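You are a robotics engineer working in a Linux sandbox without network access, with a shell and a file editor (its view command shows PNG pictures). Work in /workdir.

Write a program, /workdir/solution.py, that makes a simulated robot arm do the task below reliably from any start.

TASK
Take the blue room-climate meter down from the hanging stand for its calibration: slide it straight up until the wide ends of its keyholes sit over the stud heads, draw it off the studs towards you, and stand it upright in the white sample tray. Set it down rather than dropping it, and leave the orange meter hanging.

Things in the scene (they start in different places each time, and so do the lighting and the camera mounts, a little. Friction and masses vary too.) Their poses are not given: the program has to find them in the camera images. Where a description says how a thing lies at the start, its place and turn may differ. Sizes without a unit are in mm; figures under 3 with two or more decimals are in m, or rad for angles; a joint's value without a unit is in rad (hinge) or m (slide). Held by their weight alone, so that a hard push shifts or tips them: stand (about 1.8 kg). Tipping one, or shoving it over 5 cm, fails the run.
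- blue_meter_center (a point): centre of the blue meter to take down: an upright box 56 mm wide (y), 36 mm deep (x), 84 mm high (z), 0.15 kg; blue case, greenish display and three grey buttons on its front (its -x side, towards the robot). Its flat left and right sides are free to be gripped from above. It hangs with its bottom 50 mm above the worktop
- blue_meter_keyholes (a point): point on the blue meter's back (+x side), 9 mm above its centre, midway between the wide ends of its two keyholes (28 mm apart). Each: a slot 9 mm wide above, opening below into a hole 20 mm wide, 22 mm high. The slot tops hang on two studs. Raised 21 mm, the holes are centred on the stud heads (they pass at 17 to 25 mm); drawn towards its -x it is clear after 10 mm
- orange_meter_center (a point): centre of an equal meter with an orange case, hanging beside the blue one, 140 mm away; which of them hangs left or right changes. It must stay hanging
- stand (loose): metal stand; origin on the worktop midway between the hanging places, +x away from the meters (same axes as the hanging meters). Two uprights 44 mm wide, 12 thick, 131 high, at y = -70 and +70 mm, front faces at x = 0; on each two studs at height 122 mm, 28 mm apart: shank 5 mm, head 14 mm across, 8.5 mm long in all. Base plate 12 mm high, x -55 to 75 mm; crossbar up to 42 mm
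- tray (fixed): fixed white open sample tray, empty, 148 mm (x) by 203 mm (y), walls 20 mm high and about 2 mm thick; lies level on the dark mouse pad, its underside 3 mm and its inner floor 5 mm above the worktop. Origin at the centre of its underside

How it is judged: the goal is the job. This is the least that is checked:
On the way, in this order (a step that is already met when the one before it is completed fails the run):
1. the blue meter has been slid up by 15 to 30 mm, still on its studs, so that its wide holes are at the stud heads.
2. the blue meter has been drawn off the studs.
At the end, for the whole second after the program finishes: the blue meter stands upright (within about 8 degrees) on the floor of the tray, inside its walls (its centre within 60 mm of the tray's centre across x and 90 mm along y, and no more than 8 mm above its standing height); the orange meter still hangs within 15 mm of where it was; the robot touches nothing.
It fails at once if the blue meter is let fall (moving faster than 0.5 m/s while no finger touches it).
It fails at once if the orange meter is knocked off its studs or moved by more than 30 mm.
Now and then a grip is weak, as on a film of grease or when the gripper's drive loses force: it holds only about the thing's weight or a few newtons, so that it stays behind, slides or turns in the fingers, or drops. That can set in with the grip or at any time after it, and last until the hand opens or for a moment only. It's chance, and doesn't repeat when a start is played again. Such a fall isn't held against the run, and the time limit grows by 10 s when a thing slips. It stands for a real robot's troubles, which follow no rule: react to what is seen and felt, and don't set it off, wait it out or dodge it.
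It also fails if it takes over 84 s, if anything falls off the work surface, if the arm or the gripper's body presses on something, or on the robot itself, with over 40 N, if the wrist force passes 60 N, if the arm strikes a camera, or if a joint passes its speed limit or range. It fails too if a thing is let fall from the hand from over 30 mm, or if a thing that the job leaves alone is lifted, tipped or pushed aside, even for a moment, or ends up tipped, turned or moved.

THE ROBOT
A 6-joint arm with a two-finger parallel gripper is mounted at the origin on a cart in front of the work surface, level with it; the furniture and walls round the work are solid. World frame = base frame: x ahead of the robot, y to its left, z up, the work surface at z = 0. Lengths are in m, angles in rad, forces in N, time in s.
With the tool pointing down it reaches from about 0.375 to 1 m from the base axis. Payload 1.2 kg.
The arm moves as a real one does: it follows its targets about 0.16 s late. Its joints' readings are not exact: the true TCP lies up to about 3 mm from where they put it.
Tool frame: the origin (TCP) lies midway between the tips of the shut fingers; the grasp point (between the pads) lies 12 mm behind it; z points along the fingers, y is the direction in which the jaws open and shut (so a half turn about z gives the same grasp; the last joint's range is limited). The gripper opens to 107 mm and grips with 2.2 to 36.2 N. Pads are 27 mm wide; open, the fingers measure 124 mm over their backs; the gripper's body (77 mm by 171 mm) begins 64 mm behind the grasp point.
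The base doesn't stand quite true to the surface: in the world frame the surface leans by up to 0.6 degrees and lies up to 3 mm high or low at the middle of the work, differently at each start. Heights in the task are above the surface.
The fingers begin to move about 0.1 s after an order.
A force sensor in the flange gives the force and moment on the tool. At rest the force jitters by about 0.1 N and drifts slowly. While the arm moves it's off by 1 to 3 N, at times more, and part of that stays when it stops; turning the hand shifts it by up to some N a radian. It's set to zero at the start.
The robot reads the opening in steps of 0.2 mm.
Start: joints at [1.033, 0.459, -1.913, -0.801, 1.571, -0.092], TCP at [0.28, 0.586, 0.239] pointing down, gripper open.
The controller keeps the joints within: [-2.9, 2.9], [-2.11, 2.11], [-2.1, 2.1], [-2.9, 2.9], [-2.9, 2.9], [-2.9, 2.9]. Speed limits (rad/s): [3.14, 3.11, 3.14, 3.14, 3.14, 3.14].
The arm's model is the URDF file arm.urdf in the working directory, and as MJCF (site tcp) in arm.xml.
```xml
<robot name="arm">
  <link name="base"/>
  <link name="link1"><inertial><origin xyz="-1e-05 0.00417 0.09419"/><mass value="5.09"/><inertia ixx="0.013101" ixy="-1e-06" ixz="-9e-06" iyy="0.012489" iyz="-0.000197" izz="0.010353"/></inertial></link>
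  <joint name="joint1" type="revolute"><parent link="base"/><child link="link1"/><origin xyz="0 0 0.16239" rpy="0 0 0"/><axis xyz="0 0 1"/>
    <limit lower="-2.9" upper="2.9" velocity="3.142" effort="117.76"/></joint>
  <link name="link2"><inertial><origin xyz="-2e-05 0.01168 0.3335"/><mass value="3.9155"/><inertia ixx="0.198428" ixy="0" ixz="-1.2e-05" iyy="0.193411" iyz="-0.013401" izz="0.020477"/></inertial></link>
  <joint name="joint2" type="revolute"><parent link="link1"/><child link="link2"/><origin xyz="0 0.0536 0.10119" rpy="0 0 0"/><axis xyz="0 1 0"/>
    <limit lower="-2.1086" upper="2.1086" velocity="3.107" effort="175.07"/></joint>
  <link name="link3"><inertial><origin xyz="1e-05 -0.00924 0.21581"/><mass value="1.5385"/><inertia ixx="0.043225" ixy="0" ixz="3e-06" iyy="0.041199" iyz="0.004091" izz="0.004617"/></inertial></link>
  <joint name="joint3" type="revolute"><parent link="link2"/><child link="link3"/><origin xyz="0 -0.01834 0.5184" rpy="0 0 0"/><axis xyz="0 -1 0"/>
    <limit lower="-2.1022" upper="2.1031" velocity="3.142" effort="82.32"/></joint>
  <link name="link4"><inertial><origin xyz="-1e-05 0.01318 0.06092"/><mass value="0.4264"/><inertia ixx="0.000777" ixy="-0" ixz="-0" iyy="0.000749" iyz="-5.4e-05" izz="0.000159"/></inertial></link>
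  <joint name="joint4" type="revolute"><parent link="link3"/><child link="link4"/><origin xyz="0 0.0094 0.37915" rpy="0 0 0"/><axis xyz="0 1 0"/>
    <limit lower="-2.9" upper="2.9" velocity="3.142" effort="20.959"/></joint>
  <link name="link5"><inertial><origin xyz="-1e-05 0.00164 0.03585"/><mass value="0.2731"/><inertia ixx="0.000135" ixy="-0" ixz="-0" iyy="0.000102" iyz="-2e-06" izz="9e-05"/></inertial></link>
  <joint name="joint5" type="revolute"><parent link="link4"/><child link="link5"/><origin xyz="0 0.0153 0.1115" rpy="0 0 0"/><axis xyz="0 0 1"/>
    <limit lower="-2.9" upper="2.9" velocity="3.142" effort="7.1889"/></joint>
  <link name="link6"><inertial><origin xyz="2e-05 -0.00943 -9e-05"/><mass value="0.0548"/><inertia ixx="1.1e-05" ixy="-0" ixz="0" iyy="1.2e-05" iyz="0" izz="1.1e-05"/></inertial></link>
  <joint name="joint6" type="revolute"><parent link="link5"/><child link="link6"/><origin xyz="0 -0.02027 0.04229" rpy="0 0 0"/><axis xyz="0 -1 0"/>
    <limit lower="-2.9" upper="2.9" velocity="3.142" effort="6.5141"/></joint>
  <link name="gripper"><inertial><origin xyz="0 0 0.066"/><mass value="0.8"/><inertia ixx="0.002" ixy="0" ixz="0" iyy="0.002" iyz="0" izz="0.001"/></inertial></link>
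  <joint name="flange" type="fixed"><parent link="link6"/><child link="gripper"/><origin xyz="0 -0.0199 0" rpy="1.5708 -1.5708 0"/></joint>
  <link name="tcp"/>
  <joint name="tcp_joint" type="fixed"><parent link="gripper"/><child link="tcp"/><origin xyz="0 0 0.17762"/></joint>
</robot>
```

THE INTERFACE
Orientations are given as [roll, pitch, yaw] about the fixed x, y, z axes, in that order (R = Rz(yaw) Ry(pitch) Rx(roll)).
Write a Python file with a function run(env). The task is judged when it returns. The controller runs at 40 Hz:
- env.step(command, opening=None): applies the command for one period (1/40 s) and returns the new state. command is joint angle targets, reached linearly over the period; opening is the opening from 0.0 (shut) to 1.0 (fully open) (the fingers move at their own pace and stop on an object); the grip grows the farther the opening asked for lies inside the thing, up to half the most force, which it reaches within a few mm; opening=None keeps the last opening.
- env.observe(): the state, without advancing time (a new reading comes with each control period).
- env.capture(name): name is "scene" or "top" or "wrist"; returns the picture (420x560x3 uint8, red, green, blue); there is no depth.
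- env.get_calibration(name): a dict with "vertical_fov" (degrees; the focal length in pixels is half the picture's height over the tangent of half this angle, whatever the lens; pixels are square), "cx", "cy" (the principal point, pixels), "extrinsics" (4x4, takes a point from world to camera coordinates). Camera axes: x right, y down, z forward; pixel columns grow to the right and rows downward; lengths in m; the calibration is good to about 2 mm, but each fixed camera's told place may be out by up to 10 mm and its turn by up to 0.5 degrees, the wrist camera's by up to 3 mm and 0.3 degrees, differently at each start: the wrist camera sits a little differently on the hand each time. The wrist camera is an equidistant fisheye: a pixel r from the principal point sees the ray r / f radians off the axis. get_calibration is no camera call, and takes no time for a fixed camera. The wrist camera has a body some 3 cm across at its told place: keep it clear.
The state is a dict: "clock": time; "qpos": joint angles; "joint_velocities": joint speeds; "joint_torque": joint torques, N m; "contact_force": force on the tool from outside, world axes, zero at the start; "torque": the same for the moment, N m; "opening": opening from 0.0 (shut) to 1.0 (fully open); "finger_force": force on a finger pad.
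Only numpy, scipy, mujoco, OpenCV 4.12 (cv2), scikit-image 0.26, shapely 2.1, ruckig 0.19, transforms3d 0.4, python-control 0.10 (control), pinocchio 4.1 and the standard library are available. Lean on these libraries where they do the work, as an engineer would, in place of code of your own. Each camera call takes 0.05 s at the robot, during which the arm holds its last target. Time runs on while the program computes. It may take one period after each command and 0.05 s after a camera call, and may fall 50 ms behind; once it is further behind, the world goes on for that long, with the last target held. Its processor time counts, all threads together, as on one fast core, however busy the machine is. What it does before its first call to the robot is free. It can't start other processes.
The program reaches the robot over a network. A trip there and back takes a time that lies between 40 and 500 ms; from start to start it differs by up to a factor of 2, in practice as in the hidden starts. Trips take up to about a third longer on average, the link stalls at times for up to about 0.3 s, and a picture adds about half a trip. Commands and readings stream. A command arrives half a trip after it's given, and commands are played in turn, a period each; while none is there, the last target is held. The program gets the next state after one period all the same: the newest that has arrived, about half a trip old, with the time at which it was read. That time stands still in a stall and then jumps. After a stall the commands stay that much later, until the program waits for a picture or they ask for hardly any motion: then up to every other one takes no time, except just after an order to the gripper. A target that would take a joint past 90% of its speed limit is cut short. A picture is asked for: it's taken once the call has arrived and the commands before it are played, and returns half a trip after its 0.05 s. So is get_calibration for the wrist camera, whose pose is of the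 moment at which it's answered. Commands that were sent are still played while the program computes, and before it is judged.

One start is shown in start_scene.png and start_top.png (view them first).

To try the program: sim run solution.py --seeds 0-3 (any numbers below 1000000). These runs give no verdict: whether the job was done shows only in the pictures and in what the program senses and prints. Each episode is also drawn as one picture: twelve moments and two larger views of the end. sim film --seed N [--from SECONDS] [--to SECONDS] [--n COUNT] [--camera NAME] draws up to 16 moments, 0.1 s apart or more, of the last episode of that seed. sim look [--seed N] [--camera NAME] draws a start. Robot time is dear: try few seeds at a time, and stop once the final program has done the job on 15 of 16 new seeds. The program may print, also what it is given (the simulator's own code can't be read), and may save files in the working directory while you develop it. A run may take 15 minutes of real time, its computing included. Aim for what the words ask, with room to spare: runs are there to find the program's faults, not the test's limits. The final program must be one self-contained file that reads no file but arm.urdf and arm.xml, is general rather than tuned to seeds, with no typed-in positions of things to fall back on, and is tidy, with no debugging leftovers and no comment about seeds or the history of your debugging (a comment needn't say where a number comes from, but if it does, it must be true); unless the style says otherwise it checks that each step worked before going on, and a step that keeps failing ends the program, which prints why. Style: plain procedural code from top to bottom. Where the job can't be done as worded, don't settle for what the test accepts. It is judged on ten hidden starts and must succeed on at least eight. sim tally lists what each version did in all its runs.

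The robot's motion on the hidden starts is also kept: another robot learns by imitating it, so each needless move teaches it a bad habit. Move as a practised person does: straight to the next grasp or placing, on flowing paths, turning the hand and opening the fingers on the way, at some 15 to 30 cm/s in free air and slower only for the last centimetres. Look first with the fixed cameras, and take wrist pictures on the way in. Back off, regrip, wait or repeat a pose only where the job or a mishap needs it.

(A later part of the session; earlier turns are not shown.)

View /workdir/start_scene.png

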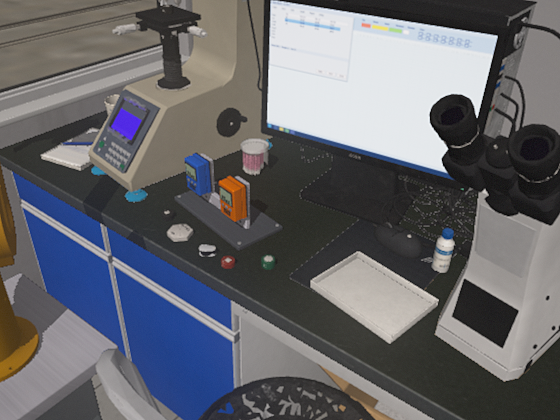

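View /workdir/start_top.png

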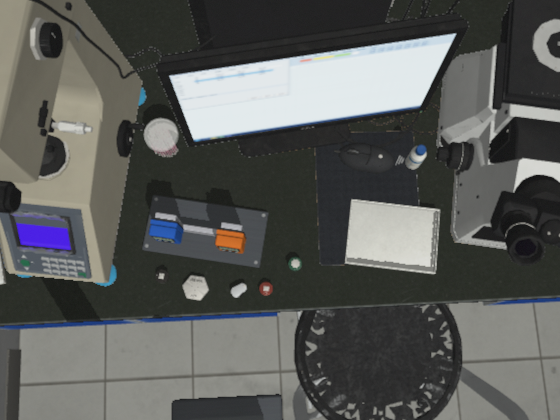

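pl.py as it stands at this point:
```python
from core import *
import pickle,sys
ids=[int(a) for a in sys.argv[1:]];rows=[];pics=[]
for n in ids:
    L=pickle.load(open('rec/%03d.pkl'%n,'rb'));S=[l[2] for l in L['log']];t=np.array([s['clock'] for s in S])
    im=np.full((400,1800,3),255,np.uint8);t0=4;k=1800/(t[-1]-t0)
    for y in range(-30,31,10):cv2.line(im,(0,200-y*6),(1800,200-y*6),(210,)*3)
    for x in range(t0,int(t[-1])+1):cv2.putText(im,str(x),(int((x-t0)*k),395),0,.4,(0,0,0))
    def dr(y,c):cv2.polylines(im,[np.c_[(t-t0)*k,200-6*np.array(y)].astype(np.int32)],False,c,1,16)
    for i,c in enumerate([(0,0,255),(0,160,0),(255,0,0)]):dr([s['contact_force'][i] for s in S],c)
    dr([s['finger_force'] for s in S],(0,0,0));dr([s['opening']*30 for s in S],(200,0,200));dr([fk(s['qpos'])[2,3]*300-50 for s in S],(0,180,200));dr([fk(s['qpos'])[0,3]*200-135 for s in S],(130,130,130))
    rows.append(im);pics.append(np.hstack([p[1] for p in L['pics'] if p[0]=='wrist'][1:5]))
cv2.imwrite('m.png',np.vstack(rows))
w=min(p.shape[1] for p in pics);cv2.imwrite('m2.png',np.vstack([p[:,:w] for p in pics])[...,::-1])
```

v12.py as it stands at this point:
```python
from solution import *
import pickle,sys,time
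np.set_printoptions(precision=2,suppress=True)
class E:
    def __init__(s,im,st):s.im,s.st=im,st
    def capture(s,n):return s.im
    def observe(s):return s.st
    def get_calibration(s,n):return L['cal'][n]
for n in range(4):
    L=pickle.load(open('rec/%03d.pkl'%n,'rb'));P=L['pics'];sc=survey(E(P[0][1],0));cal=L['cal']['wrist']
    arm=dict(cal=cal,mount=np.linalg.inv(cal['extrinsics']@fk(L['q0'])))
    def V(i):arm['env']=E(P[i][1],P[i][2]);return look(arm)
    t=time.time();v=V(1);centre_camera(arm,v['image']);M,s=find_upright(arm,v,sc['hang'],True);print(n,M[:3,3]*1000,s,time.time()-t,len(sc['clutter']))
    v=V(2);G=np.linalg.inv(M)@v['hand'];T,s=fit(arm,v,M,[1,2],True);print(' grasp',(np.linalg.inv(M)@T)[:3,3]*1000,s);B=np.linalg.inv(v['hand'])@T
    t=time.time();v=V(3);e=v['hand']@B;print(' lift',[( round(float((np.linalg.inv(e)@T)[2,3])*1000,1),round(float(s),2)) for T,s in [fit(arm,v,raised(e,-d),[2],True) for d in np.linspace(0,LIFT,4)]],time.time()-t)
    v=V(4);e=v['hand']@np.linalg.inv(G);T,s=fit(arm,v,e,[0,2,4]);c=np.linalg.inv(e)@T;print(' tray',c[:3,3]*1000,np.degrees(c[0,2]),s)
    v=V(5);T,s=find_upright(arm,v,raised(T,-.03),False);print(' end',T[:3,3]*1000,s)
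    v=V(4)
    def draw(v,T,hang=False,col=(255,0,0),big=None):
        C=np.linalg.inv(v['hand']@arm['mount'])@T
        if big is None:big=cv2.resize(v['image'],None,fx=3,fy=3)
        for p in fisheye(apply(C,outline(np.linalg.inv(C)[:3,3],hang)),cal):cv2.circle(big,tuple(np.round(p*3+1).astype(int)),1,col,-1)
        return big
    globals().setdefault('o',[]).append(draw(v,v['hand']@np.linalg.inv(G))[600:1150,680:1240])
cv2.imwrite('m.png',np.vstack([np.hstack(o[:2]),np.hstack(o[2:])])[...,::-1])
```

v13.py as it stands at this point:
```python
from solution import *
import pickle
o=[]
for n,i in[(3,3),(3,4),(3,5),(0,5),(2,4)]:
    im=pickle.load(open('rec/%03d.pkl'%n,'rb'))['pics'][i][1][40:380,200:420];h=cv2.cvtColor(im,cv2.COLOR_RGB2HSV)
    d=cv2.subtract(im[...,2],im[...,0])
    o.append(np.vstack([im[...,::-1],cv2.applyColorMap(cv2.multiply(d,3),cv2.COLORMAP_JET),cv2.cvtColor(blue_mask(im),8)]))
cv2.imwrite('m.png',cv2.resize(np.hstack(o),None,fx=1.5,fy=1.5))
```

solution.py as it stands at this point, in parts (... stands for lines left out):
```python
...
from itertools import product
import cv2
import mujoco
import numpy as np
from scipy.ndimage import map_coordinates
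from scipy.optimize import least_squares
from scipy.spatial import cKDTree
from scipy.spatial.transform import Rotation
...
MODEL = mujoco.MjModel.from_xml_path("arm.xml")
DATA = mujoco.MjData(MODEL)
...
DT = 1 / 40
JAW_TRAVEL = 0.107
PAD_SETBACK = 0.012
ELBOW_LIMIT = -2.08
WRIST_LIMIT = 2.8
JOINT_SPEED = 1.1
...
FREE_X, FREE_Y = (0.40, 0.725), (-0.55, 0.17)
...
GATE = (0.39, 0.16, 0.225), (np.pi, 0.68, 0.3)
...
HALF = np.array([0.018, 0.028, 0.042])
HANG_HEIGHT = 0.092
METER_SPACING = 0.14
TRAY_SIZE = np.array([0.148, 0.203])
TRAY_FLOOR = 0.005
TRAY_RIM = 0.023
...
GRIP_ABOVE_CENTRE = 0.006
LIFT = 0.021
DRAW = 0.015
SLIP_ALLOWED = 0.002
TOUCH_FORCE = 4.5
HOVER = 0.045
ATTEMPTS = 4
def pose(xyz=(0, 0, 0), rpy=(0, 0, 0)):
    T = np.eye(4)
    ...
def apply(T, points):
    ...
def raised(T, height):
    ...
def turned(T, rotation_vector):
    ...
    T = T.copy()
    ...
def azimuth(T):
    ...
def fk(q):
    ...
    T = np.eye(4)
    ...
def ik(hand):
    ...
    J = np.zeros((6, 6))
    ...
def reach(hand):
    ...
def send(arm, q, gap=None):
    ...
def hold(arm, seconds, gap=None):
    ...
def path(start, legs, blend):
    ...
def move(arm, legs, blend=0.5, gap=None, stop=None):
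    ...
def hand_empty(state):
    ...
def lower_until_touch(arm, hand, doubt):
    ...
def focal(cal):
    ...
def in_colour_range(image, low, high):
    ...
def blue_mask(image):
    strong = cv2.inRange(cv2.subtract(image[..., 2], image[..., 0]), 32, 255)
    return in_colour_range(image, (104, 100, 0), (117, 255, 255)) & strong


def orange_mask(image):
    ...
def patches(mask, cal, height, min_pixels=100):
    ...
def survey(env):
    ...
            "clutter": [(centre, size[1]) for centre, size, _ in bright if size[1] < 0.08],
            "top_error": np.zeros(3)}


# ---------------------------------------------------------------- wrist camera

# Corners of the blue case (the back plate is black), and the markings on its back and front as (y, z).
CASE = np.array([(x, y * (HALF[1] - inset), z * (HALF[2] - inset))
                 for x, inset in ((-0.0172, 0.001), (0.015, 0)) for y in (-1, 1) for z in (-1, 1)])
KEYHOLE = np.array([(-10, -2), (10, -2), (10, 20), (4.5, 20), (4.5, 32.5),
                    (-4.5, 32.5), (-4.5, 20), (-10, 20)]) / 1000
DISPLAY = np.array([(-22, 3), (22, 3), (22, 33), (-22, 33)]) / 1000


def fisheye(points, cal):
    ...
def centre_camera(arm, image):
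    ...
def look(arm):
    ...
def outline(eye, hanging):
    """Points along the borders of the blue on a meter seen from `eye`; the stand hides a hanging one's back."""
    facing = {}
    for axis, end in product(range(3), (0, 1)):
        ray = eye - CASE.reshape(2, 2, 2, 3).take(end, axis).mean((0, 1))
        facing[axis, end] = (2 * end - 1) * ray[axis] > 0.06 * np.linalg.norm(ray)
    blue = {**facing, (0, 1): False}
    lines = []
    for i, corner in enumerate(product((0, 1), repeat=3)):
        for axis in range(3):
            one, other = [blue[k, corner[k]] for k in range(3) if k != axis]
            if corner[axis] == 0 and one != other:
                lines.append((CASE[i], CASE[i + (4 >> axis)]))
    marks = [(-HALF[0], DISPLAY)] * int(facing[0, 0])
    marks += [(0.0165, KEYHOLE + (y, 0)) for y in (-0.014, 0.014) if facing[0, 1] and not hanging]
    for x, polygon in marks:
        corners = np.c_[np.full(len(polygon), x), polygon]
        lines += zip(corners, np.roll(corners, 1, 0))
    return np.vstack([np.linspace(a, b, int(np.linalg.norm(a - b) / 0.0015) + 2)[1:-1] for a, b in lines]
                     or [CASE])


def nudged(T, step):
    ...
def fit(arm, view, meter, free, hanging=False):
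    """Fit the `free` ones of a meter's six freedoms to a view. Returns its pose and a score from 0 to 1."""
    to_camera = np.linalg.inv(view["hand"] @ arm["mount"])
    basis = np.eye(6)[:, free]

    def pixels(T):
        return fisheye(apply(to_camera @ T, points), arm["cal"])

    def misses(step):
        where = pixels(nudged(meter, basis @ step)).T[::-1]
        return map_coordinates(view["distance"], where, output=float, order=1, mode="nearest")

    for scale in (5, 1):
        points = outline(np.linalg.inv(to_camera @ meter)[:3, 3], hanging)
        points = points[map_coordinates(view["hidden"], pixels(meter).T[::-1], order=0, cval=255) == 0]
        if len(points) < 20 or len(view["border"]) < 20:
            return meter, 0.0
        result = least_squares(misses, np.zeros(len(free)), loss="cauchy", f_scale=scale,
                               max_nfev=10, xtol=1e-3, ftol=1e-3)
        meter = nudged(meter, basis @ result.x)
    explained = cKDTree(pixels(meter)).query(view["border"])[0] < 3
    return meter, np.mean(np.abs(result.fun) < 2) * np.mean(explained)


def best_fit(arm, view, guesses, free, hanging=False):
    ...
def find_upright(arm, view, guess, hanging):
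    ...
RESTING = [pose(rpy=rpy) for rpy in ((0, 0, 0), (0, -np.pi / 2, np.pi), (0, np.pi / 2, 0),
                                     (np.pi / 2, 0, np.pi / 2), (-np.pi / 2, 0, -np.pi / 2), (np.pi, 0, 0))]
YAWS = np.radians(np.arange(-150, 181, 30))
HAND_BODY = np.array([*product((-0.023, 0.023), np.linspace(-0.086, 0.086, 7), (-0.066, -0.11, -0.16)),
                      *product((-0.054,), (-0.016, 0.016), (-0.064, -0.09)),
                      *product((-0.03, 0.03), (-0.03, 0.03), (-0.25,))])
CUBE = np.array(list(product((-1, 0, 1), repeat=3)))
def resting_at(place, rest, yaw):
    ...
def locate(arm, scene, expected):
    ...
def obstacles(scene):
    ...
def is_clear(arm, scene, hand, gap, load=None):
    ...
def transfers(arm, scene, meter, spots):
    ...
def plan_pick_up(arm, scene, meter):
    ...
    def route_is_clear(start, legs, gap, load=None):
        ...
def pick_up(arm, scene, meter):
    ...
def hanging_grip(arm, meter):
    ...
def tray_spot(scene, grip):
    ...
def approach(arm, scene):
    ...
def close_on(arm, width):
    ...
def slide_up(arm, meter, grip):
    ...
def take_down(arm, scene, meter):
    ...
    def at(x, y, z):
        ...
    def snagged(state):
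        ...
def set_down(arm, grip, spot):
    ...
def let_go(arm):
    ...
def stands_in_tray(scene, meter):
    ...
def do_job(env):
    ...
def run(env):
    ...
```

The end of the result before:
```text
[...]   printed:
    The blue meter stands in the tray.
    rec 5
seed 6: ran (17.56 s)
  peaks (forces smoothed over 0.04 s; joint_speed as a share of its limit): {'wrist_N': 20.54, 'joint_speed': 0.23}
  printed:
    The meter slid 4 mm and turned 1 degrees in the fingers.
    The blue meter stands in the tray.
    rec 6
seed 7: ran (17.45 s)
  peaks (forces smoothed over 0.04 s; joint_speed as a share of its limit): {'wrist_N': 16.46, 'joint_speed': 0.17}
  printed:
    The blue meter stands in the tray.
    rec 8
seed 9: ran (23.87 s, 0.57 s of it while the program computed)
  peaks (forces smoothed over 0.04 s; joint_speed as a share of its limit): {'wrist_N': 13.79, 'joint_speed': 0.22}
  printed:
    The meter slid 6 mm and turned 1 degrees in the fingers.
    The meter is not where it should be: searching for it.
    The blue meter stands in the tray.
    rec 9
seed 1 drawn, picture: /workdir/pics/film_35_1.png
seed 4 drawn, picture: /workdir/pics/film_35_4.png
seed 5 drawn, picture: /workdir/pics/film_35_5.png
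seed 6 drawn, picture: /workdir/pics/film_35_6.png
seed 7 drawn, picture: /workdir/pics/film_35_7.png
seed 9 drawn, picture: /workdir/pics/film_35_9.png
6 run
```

```bash
cd /workdir; python3 pl.py 7 6 9 5; sed -i 's/for n in range(4):/for n in map(int,sys.argv[1:]):/; s/,\[0,2,4\]/,[0,1,2,4]/' v12.py; cp m.png m3.png; python3 v12.py 7 6 9 5
```

View /workdir/m3.png

View /workdir/m2.png

```text
7 [510.93  63.38  90.6 ] 0.8819875776397516 0.012734174728393555 11
 grasp [0.   0.6  1.38] 0.7541899441340782
 lift [(-0.6, 0.55), (-0.6, 0.55), (-13.9, 0.09), (-27.8, 0.04)] 0.016168832778930664
 tray [-0.2   0.47  0.81] 0.259698495204879 0.9174729652817302
 end [ 519.68 -374.61   45.63] 0.8571155378486056
6 [609.18  38.07  96.49] 1.0 0.010769367218017578 15
 grasp [-0.    1.32  0.35] 0.8391304347826087
 lift [(0.0, 0.72), (0.0, 0.72), (0.0, 0.72), (-39.0, 0.09)] 0.016772031784057617
 tray [-2.66  1.16 -2.12] 0.4358382089502233 0.8216271404632168
 end [ 540.38 -326.77   48.11] 0.8166537039094618
9 [ 652.98 -130.82   92.86] 0.31065759637188206 0.010558843612670898 13
 grasp [ 0.    0.86 -1.76] 0.25930521091811415
 lift [(0.0, 0.3), (0.0, 0.3), (0.0, 0.3), (0.1, 0.3)] 0.017524003982543945
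 tray [-2.34  0.48 -5.05] 1.131161142565846 0.5184774415850113
 end [ 547.06 -348.51   11.43] 0.2100427120347439
5 [630.77  -8.66  89.82] 0.43125 0.00990915298461914 13
 grasp [-0.    0.6   0.74] 0.6201923076923077
 lift [(0.1, 0.44), (0.1, 0.44), (0.1, 0.44), (0.1, 0.44)] 0.018303632736206055
 tray [-1.25  0.4  -0.37] 0.5777947120214211 0.5466666666666666
 end [ 571.08 -403.34   38.47] 0.7346796022018796
```

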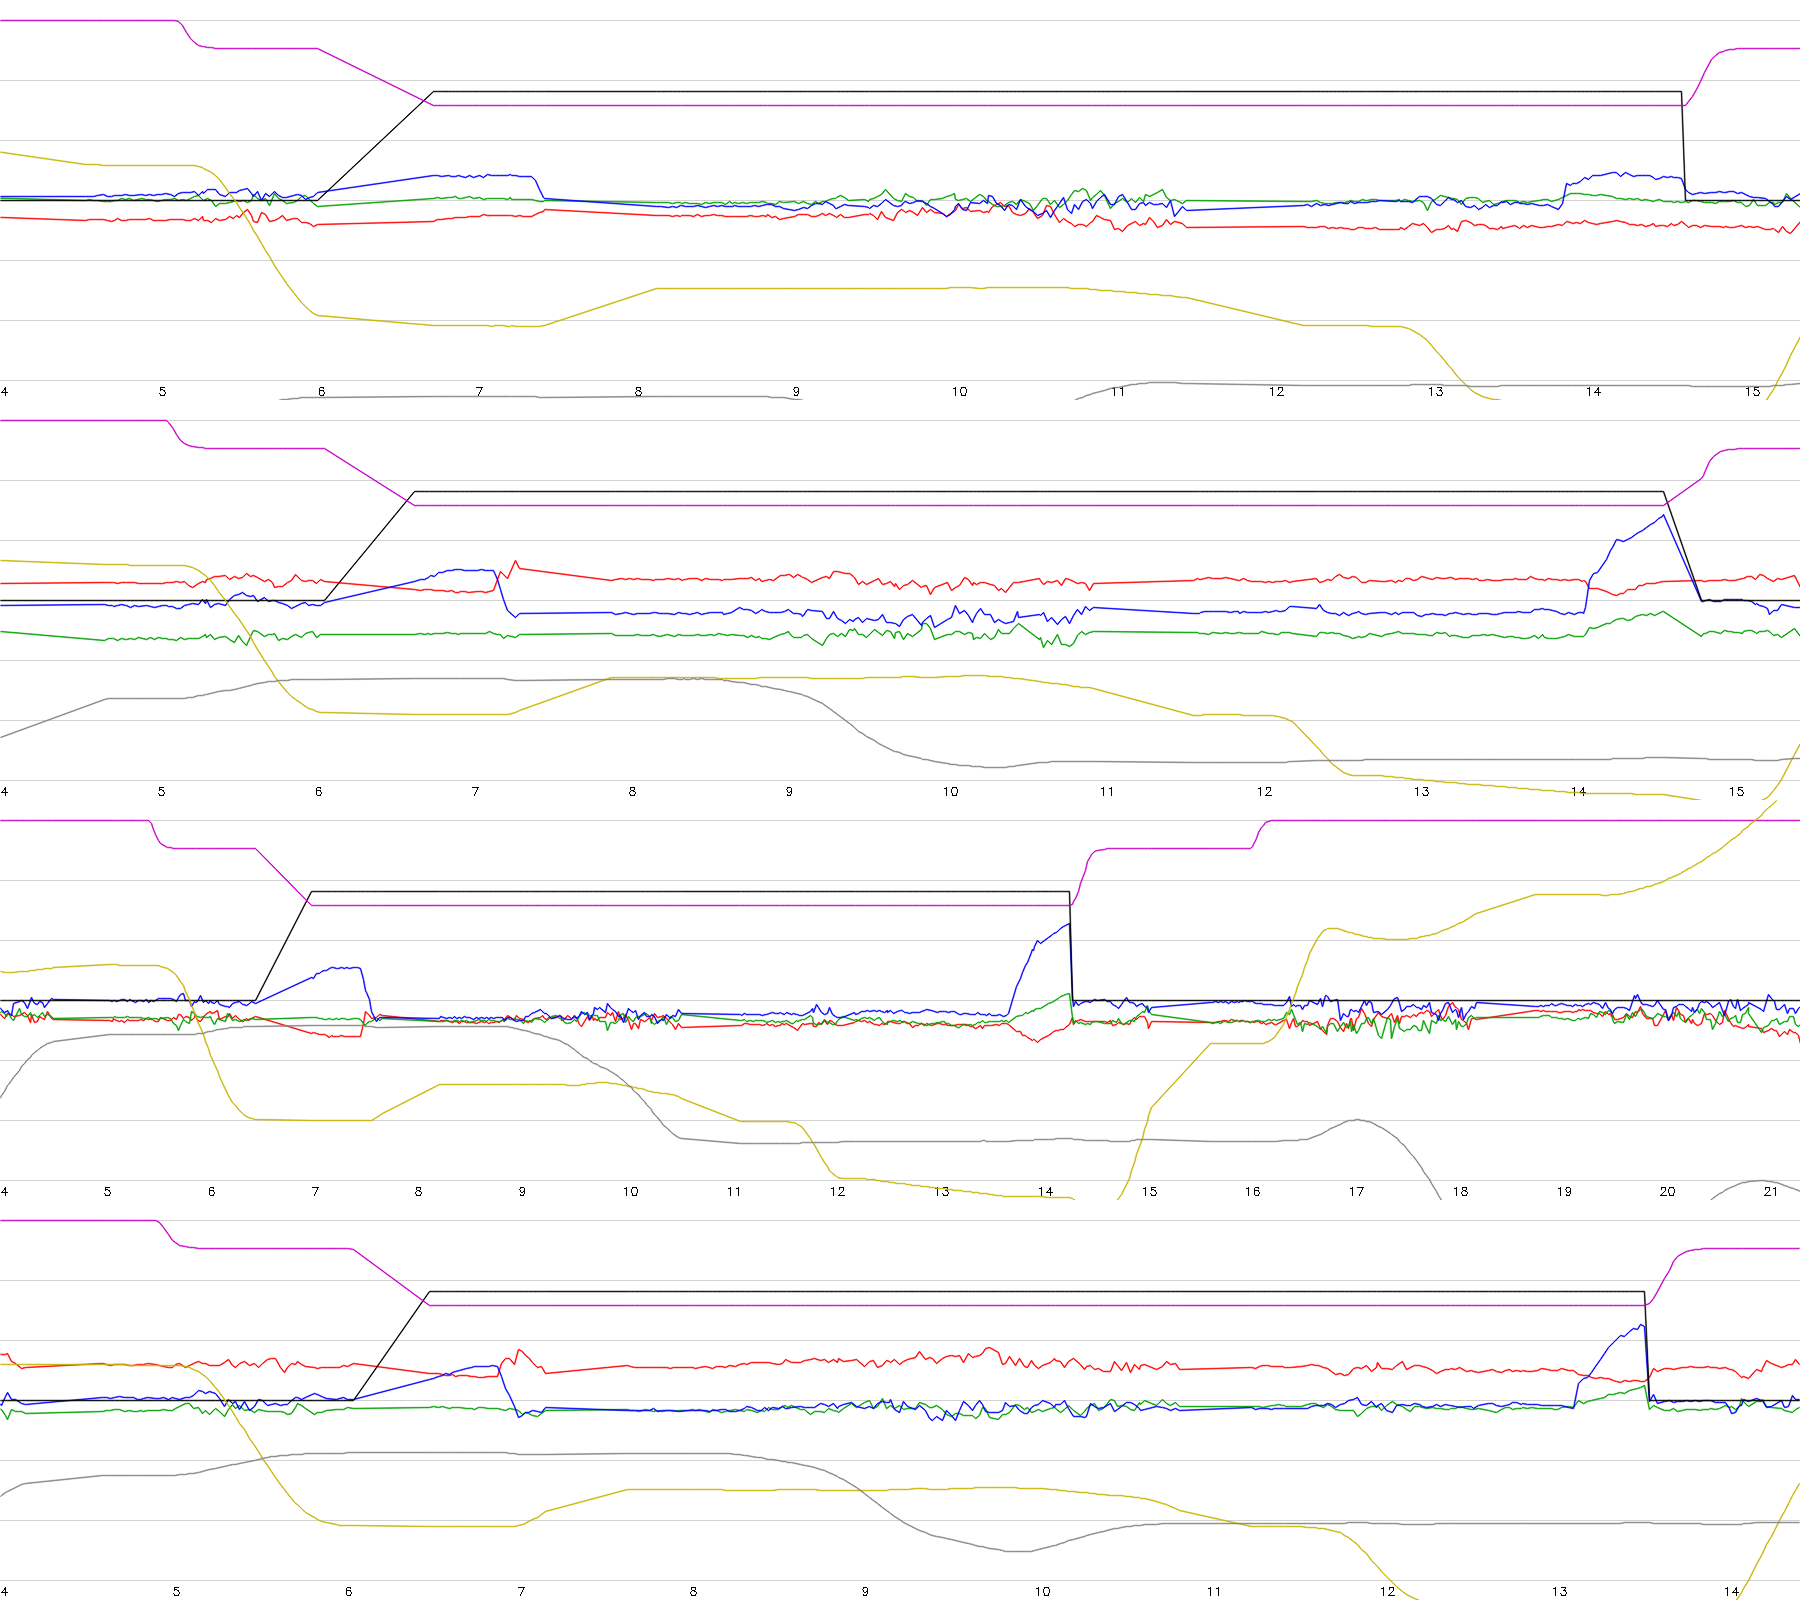

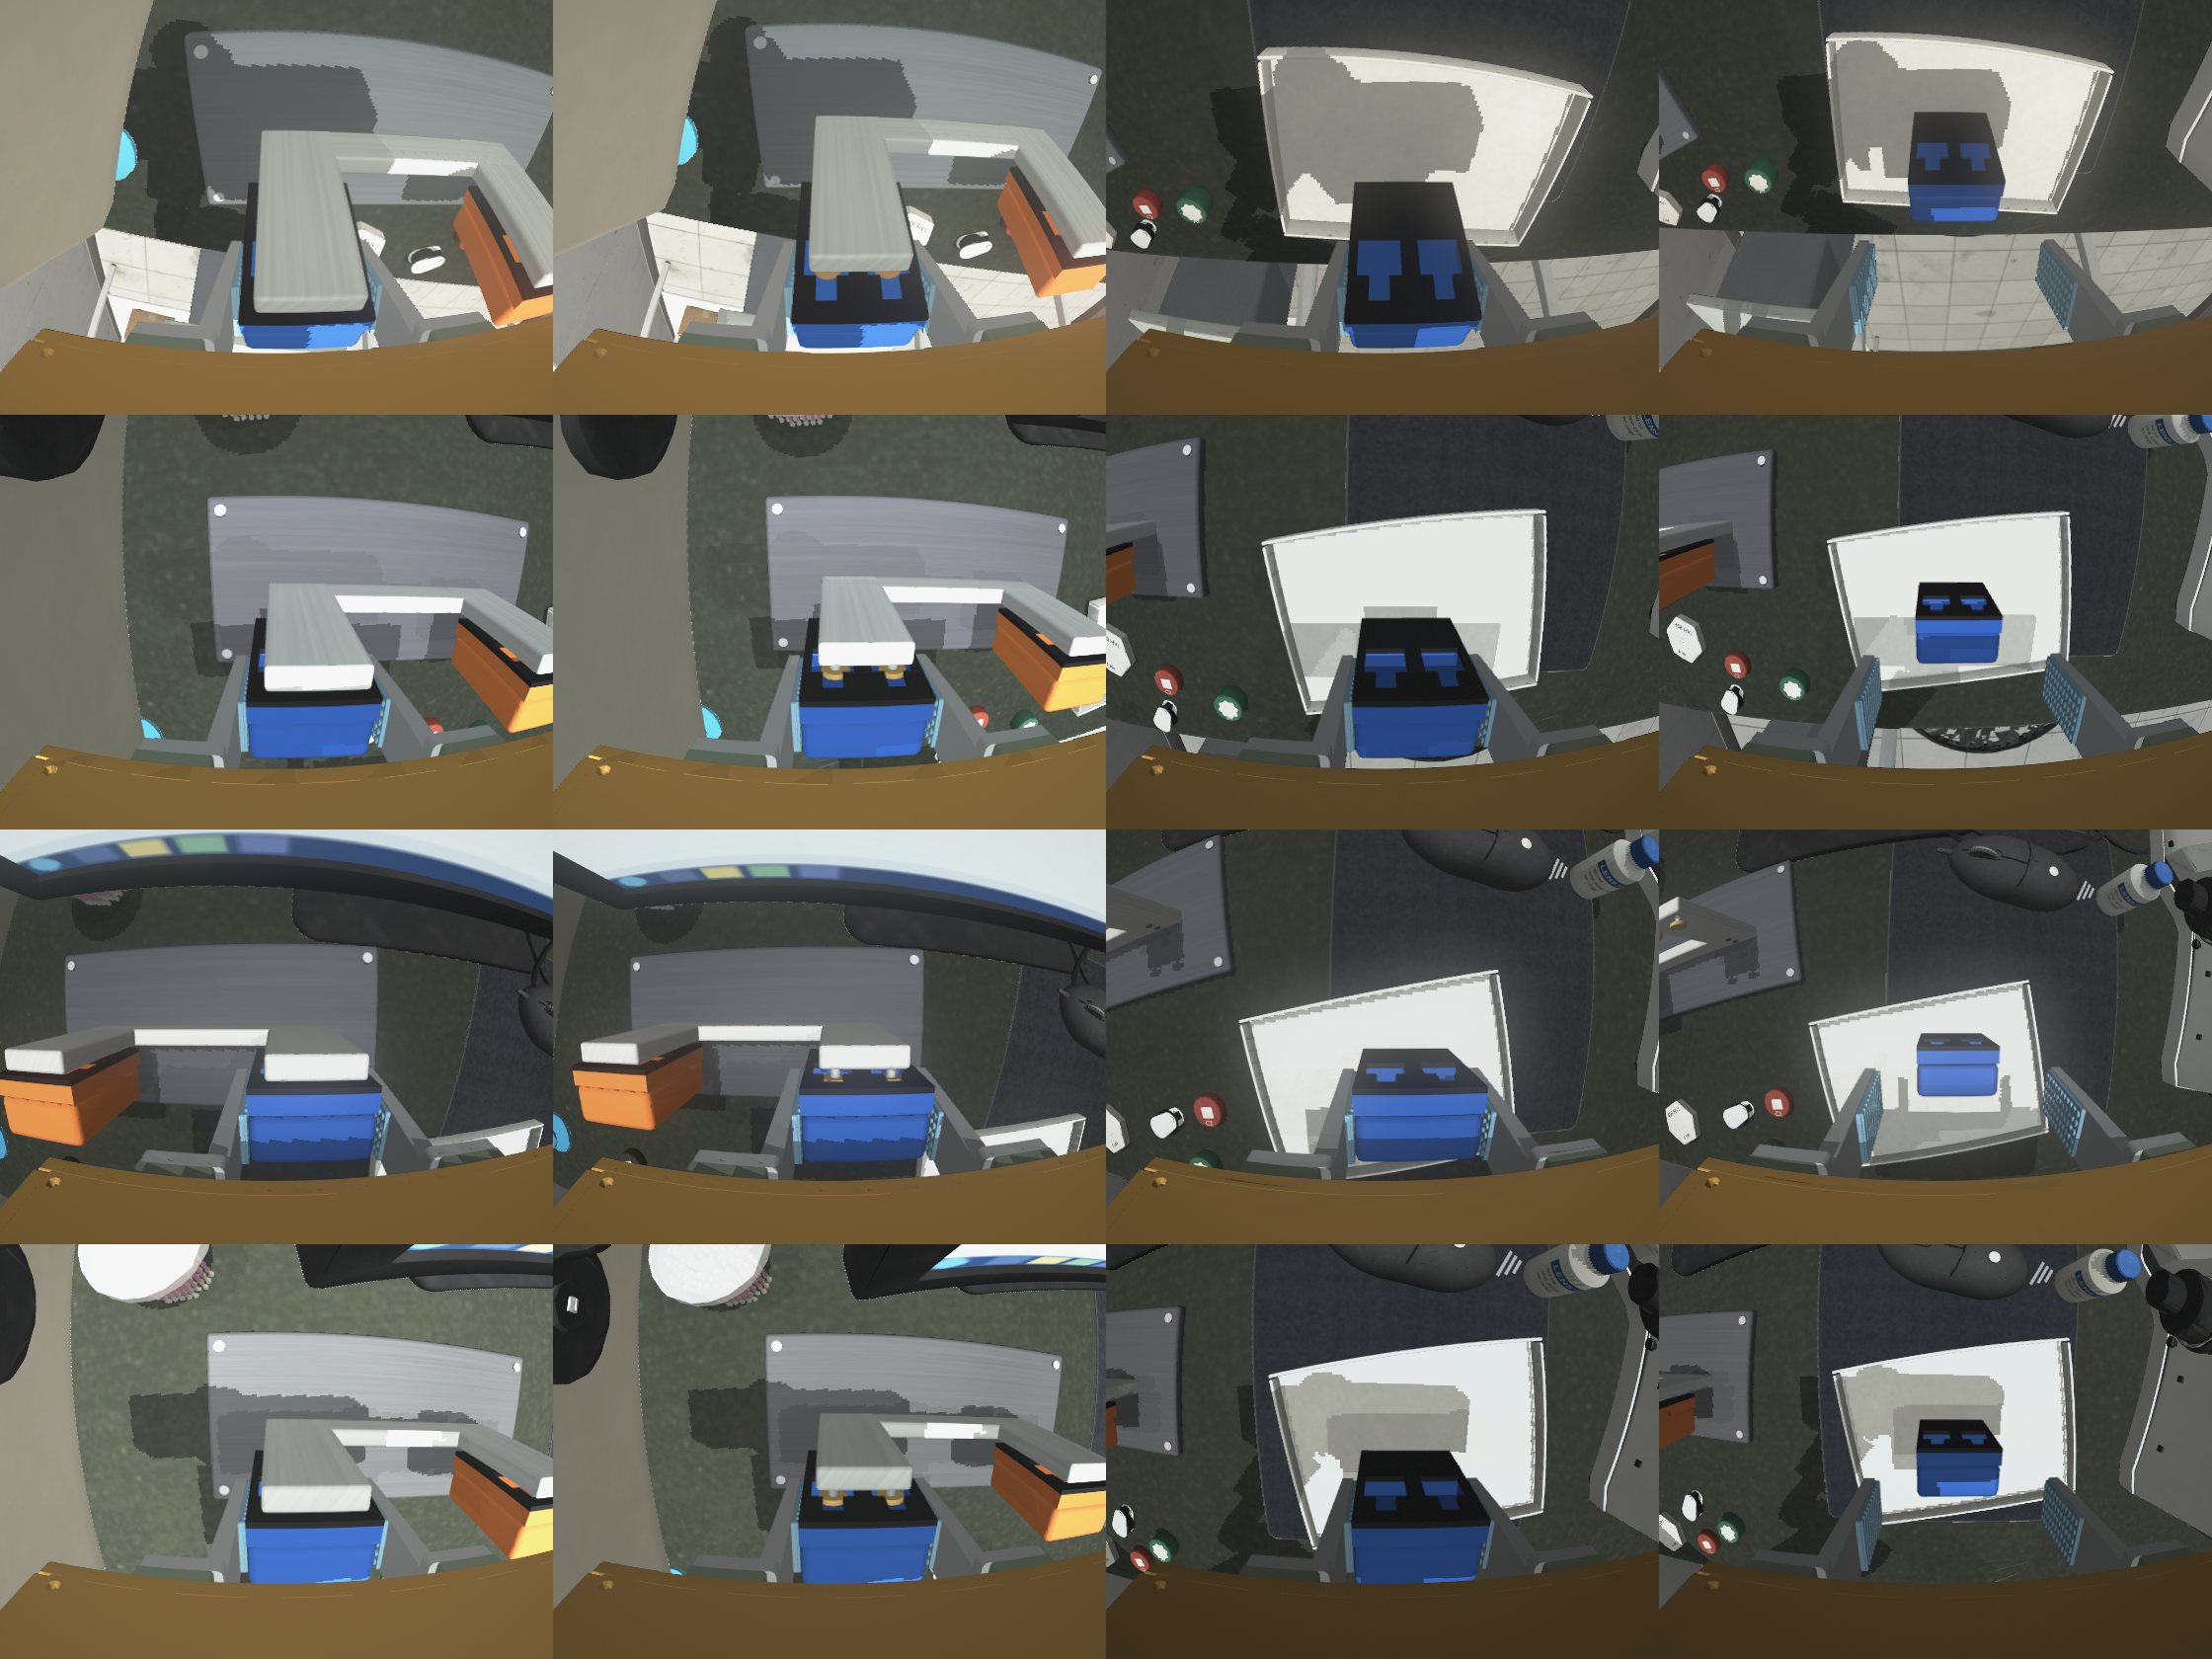

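```bash
cd /workdir; python3 - <<'E'
s=open('solution.py').read()
s=s.replace("(104, 100, 0), (117, 255, 255)) & strong","(105, 60, 0), (117, 255, 255)) & strong")
a=s.index("    marks = [(-HALF[0], DISPLAY)]");b=s.index("    return np.vstack([np.linspace(a, b")
s=s[:a]+'''    if facing[0, 0]:
        lines += [(np.r_[-HALF[0], a], np.r_[-HALF[0], b]) for a, b in zip(DISPLAY, np.roll(DISPLAY, 1, 0))]
    if not hanging and eye[0] - HALF[0] > 0.2 * np.linalg.norm(eye):
        for hole in (KEYHOLE - (0.014, 0), KEYHOLE + (0.014, 0)):
            for a, b in zip(hole, np.roll(hole, -1, 0)):
                # Where the black wall of the hole faces the eye, the blue begins behind it.
                wall_seen = (eye[1:] - a) @ (a[1] - b[1], b[0] - a[0]) > 0
                x = HALF[0] - BACK_PLATE * wall_seen
                lines.append((np.r_[x, a], np.r_[x, b]))
'''+s[b:]
s=s.replace('''CASE = np.array([(x, y * (HALF[1] - inset), z * (HALF[2] - inset))
                 for x, inset in ((-0.0172, 0.001), (0.015, 0)) for y in (-1, 1) for z in (-1, 1)])''','''BACK_PLATE = 0.002
CASE = np.array([(x, y * (HALF[1] - inset), z * (HALF[2] - inset))
                 for x, inset in ((-0.0172, 0.001), (HALF[0] - BACK_PLATE, 0)) for y in (-1, 1) for z in (-1, 1)])''')
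s=s.replace('''    explained = cKDTree(pixels(meter)).query(view["border"])[0] < 3
    return meter, np.mean(np.abs(result.fun) < 2) * np.mean(explained)''','''    # The score is the share of the outline that lies on a blue border, times the share of the blue
    # borders round the meter that the outline explains.
    centre = (to_camera @ meter)[:3, 3]
    radius = 0.07 * focal(arm["cal"]) / np.linalg.norm(centre)
    near = np.linalg.norm(view["border"] - fisheye(centre, arm["cal"]), axis=1) < radius
    explained = cKDTree(pixels(meter)).query(view["border"][near])[0] < 3
    return meter, np.mean(np.abs(result.fun) < 2) * explained.sum() / max(near.sum(), 1)''')
open('solution.py','w').write(s)
E
cat > v15.py <<'E'
import solution as S
from solution import *
import pickle
np.set_printoptions(precision=1,suppress=True,linewidth=200)
class E:
    def __init__(s,im,st):s.im,s.st=im,st
    def capture(s,n):return s.im
    def observe(s):return s.st
    def get_calibration(s,n):return L['cal'][n]
D=[]
for n in [0,1,2,4,5,6,7,8,9]:
    L=pickle.load(open('rec/%03d.pkl'%n,'rb'));P=L['pics'];sc=survey(E(P[0][1],0));cal=L['cal']['wrist']
    arm=dict(cal=cal,mount=np.linalg.inv(cal['extrinsics']@fk(L['q0'])));V=[]
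    for i in range(1,6):arm['env']=E(P[i][1],P[i][2]);V.append(look(arm))
    centre_camera(arm,V[0]['image']);D.append((arm,V,sc))
def ev(plate,front,iy,iz,by,pr=False):
    S.BACK_PLATE=plate;S.CASE=np.array([(x,y*(.028-a),z*(.042-b)) for x,a,b in((front,iy,iz),(.018-plate,by,0)) for y in(-1,1) for z in(-1,1)]);o=[]
    for arm,V,sc in D:
        M,s=find_upright(arm,V[0],sc['hang'],True);e=V[3]['hand']@np.linalg.inv(V[1]['hand'])@M;T,s2=fit(arm,V[3],e,[0,1,2,4]);c=np.linalg.inv(e)@T
        U,s3=find_upright(arm,V[4],raised(T,-.04),False);o.append([M[2,3]*1e3,*c[:3,3]*1e3,np.degrees(c[0,2]),U[2,3]*1e3,s*10,s2*10,s3*10])
    o=np.array(o);print((plate,front,iy,iz,by),o.mean(0),o.std(0))
    if pr:print(o)
for plate in(.0015,.002,.003):
  for front in(-.0172,-.0162):
    for iy,iz,by in((.001,.001,0),(.0005,.001,0),(.0005,.001,.0003),(.0005,.0015,.0003)):ev(plate,front,iy,iz,by)
ev(.002,-.0172,.001,.001,0,True)
E
python3 v15.py
```

```text
(0.0015, -0.0172, 0.001, 0.001, 0) [87.5  2.5  0.5  4.  -1.2 42.6  8.7  8.8  8.8] [3.9 1.8 0.3 3.  1.1 3.7 1.2 1.3 1.2]
(0.0015, -0.0172, 0.0005, 0.001, 0) [86.6  2.7  0.6  4.4 -1.6 42.4  8.7  8.9  9. ] [3.5 1.7 0.3 2.9 0.7 3.4 1.2 0.7 0.7]
(0.0015, -0.0172, 0.0005, 0.001, 0.0003) [86.   3.1  0.6  5.2 -1.3 42.5  8.   8.5  8.8] [4.3 2.2 0.7 3.6 1.1 3.6 1.3 1.4 0.9]
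(0.0015, -0.0172, 0.0005, 0.0015, 0.0003) [88.   2.2  0.5  3.5 -1.3 43.4  8.7  8.9  9.2] [3.4 1.6 0.3 2.6 0.7 3.3 1.1 0.8 0.5]
(0.0015, -0.0162, 0.001, 0.001, 0) [90.7  1.4  0.6  1.2 -1.1 45.1  9.6  9.   9.1] [2.4 1.2 0.3 1.8 0.6 3.  0.5 0.7 0.5]
(0.0015, -0.0162, 0.0005, 0.001, 0) [89.7  1.7  0.6  1.8 -1.3 44.3  9.6  8.9  9.2] [2.4 1.3 0.3 1.8 0.6 3.1 0.5 0.7 0.5]
(0.0015, -0.0162, 0.0005, 0.001, 0.0003) [90.1  1.5  0.5  1.5 -1.2 44.7  9.3  8.8  9.1] [2.4 1.2 0.3 1.8 0.6 3.  0.6 0.8 0.5]
(0.0015, -0.0162, 0.0005, 0.0015, 0.0003) [91.1  1.3  0.5  1.  -0.9 45.4  9.6  8.9  9.2] [2.3 1.1 0.3 1.6 0.7 3.  0.5 0.8 0.4]
(0.002, -0.0172, 0.001, 0.001, 0) [89.1  1.9  0.6  2.5 -1.3 43.8  9.2  9.4  9.2] [3.1 1.5 0.3 2.5 0.7 3.2 1.3 0.6 0.5]
(0.002, -0.0172, 0.0005, 0.001, 0) [88.4  2.   0.6  2.8 -1.4 43.2  9.3  9.4  9.2] [2.5 1.4 0.2 2.  0.7 3.2 0.7 0.6 0.5]
(0.002, -0.0172, 0.0005, 0.001, 0.0003) [88.6  2.   0.5  2.7 -1.3 43.6  8.8  9.2  9.1] [2.9 1.4 0.2 2.3 0.7 3.2 1.  0.6 0.5]
(0.002, -0.0172, 0.0005, 0.0015, 0.0003) [89.8  1.6  0.6  2.  -1.1 44.3  9.2  9.3  9.3] [2.5 1.2 0.2 1.7 0.7 3.2 0.6 0.7 0.4]
(0.002, -0.0162, 0.001, 0.001, 0) [91.9  1.   0.5  0.2 -1.  45.9  9.7  9.4  9.3] [2.3 1.1 0.3 1.7 0.6 3.  0.4 0.5 0.4]
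(0.002, -0.0162, 0.0005, 0.001, 0) [90.9  1.4  0.6  0.9 -1.1 45.1  9.7  9.4  9.3] [2.3 1.2 0.3 1.8 0.6 3.  0.4 0.5 0.4]
(0.002, -0.0162, 0.0005, 0.001, 0.0003) [91.4  1.2  0.5  0.5 -1.  45.5  9.6  9.3  9.3] [2.3 1.1 0.3 1.7 0.6 3.  0.5 0.6 0.4]
(0.002, -0.0162, 0.0005, 0.0015, 0.0003) [92.3  1.   0.5  0.2 -0.7 46.1  9.7  9.4  9.2] [2.3 1.  0.3 1.6 0.6 3.  0.4 0.5 0.4]
(0.003, -0.0172, 0.001, 0.001, 0) [91.9  0.7  0.5 -0.  -1.1 45.2  9.7  9.3  9.2] [2.3 1.1 0.3 1.8 0.6 3.1 0.4 0.5 0.4]
(0.003, -0.0172, 0.0005, 0.001, 0) [90.9  1.1  0.6  0.7 -1.2 44.4  9.7  9.3  9.2] [2.3 1.2 0.3 1.9 0.6 3.1 0.4 0.6 0.4]
(0.003, -0.0172, 0.0005, 0.001, 0.0003) [91.4  0.9  0.5  0.3 -1.2 44.8  9.6  9.2  9.2] [2.3 1.1 0.3 1.8 0.6 3.1 0.5 0.6 0.4]
(0.003, -0.0172, 0.0005, 0.0015, 0.0003) [92.3  0.7  0.5 -0.1 -0.9 45.6  9.7  9.3  9.1] [2.3 1.1 0.3 1.7 0.6 3.1 0.4 0.6 0.4]
(0.003, -0.0162, 0.001, 0.001, 0) [94.3  0.2  0.5 -1.8 -0.8 46.9  9.7  9.4  9.1] [2.4 1.  0.3 1.7 0.6 3.1 0.4 0.5 0.4]
(0.003, -0.0162, 0.0005, 0.001, 0) [93.4  0.5  0.5 -1.1 -0.9 45.9  9.7  9.3  9.1] [2.5 1.1 0.3 1.9 0.6 3.2 0.4 0.5 0.4]
(0.003, -0.0162, 0.0005, 0.001, 0.0003) [93.9  0.3  0.5 -1.6 -0.9 46.5  9.7  9.2  9.1] [2.6 1.1 0.3 2.  0.6 3.1 0.4 0.6 0.4]
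(0.003, -0.0162, 0.0005, 0.0015, 0.0003) [94.8  0.1  0.5 -2.  -0.6 47.   9.6  9.2  9.1] [2.6 1.1 0.3 1.9 0.7 3.2 0.4 0.5 0.4]
(0.002, -0.0172, 0.001, 0.001, 0) [89.1  1.9  0.6  2.5 -1.3 43.8  9.2  9.4  9.2] [3.1 1.5 0.3 2.5 0.7 3.2 1.3 0.6 0.5]
[[92.7  2.2  0.4  2.3 -1.5 47.9  9.2  9.9  9.2]
 [86.9  2.6  0.6  3.5 -1.3 41.6 10.   9.7  9.6]
 [82.8  4.7  0.3  7.6 -2.6 40.6  5.8  9.3  8.2]
 [88.9  1.9  0.3  3.  -0.3 45.6  9.2  9.8  9.4]
 [87.3  1.1  0.5  2.6 -1.1 37.6 10.   8.7  9.2]
 [93.9 -0.2  1.2  0.7 -1.2 47.4  9.6  9.6  9.4]
 [90.   2.1  0.7  1.8 -0.6 45.8  8.8  9.9  9.6]
 [89.3  3.1  0.5  3.4 -1.8 44.8 10.   9.5  9.6]
 [90.  -0.4  0.5 -2.3 -0.9 43.1 10.   8.1  8.3]]
```

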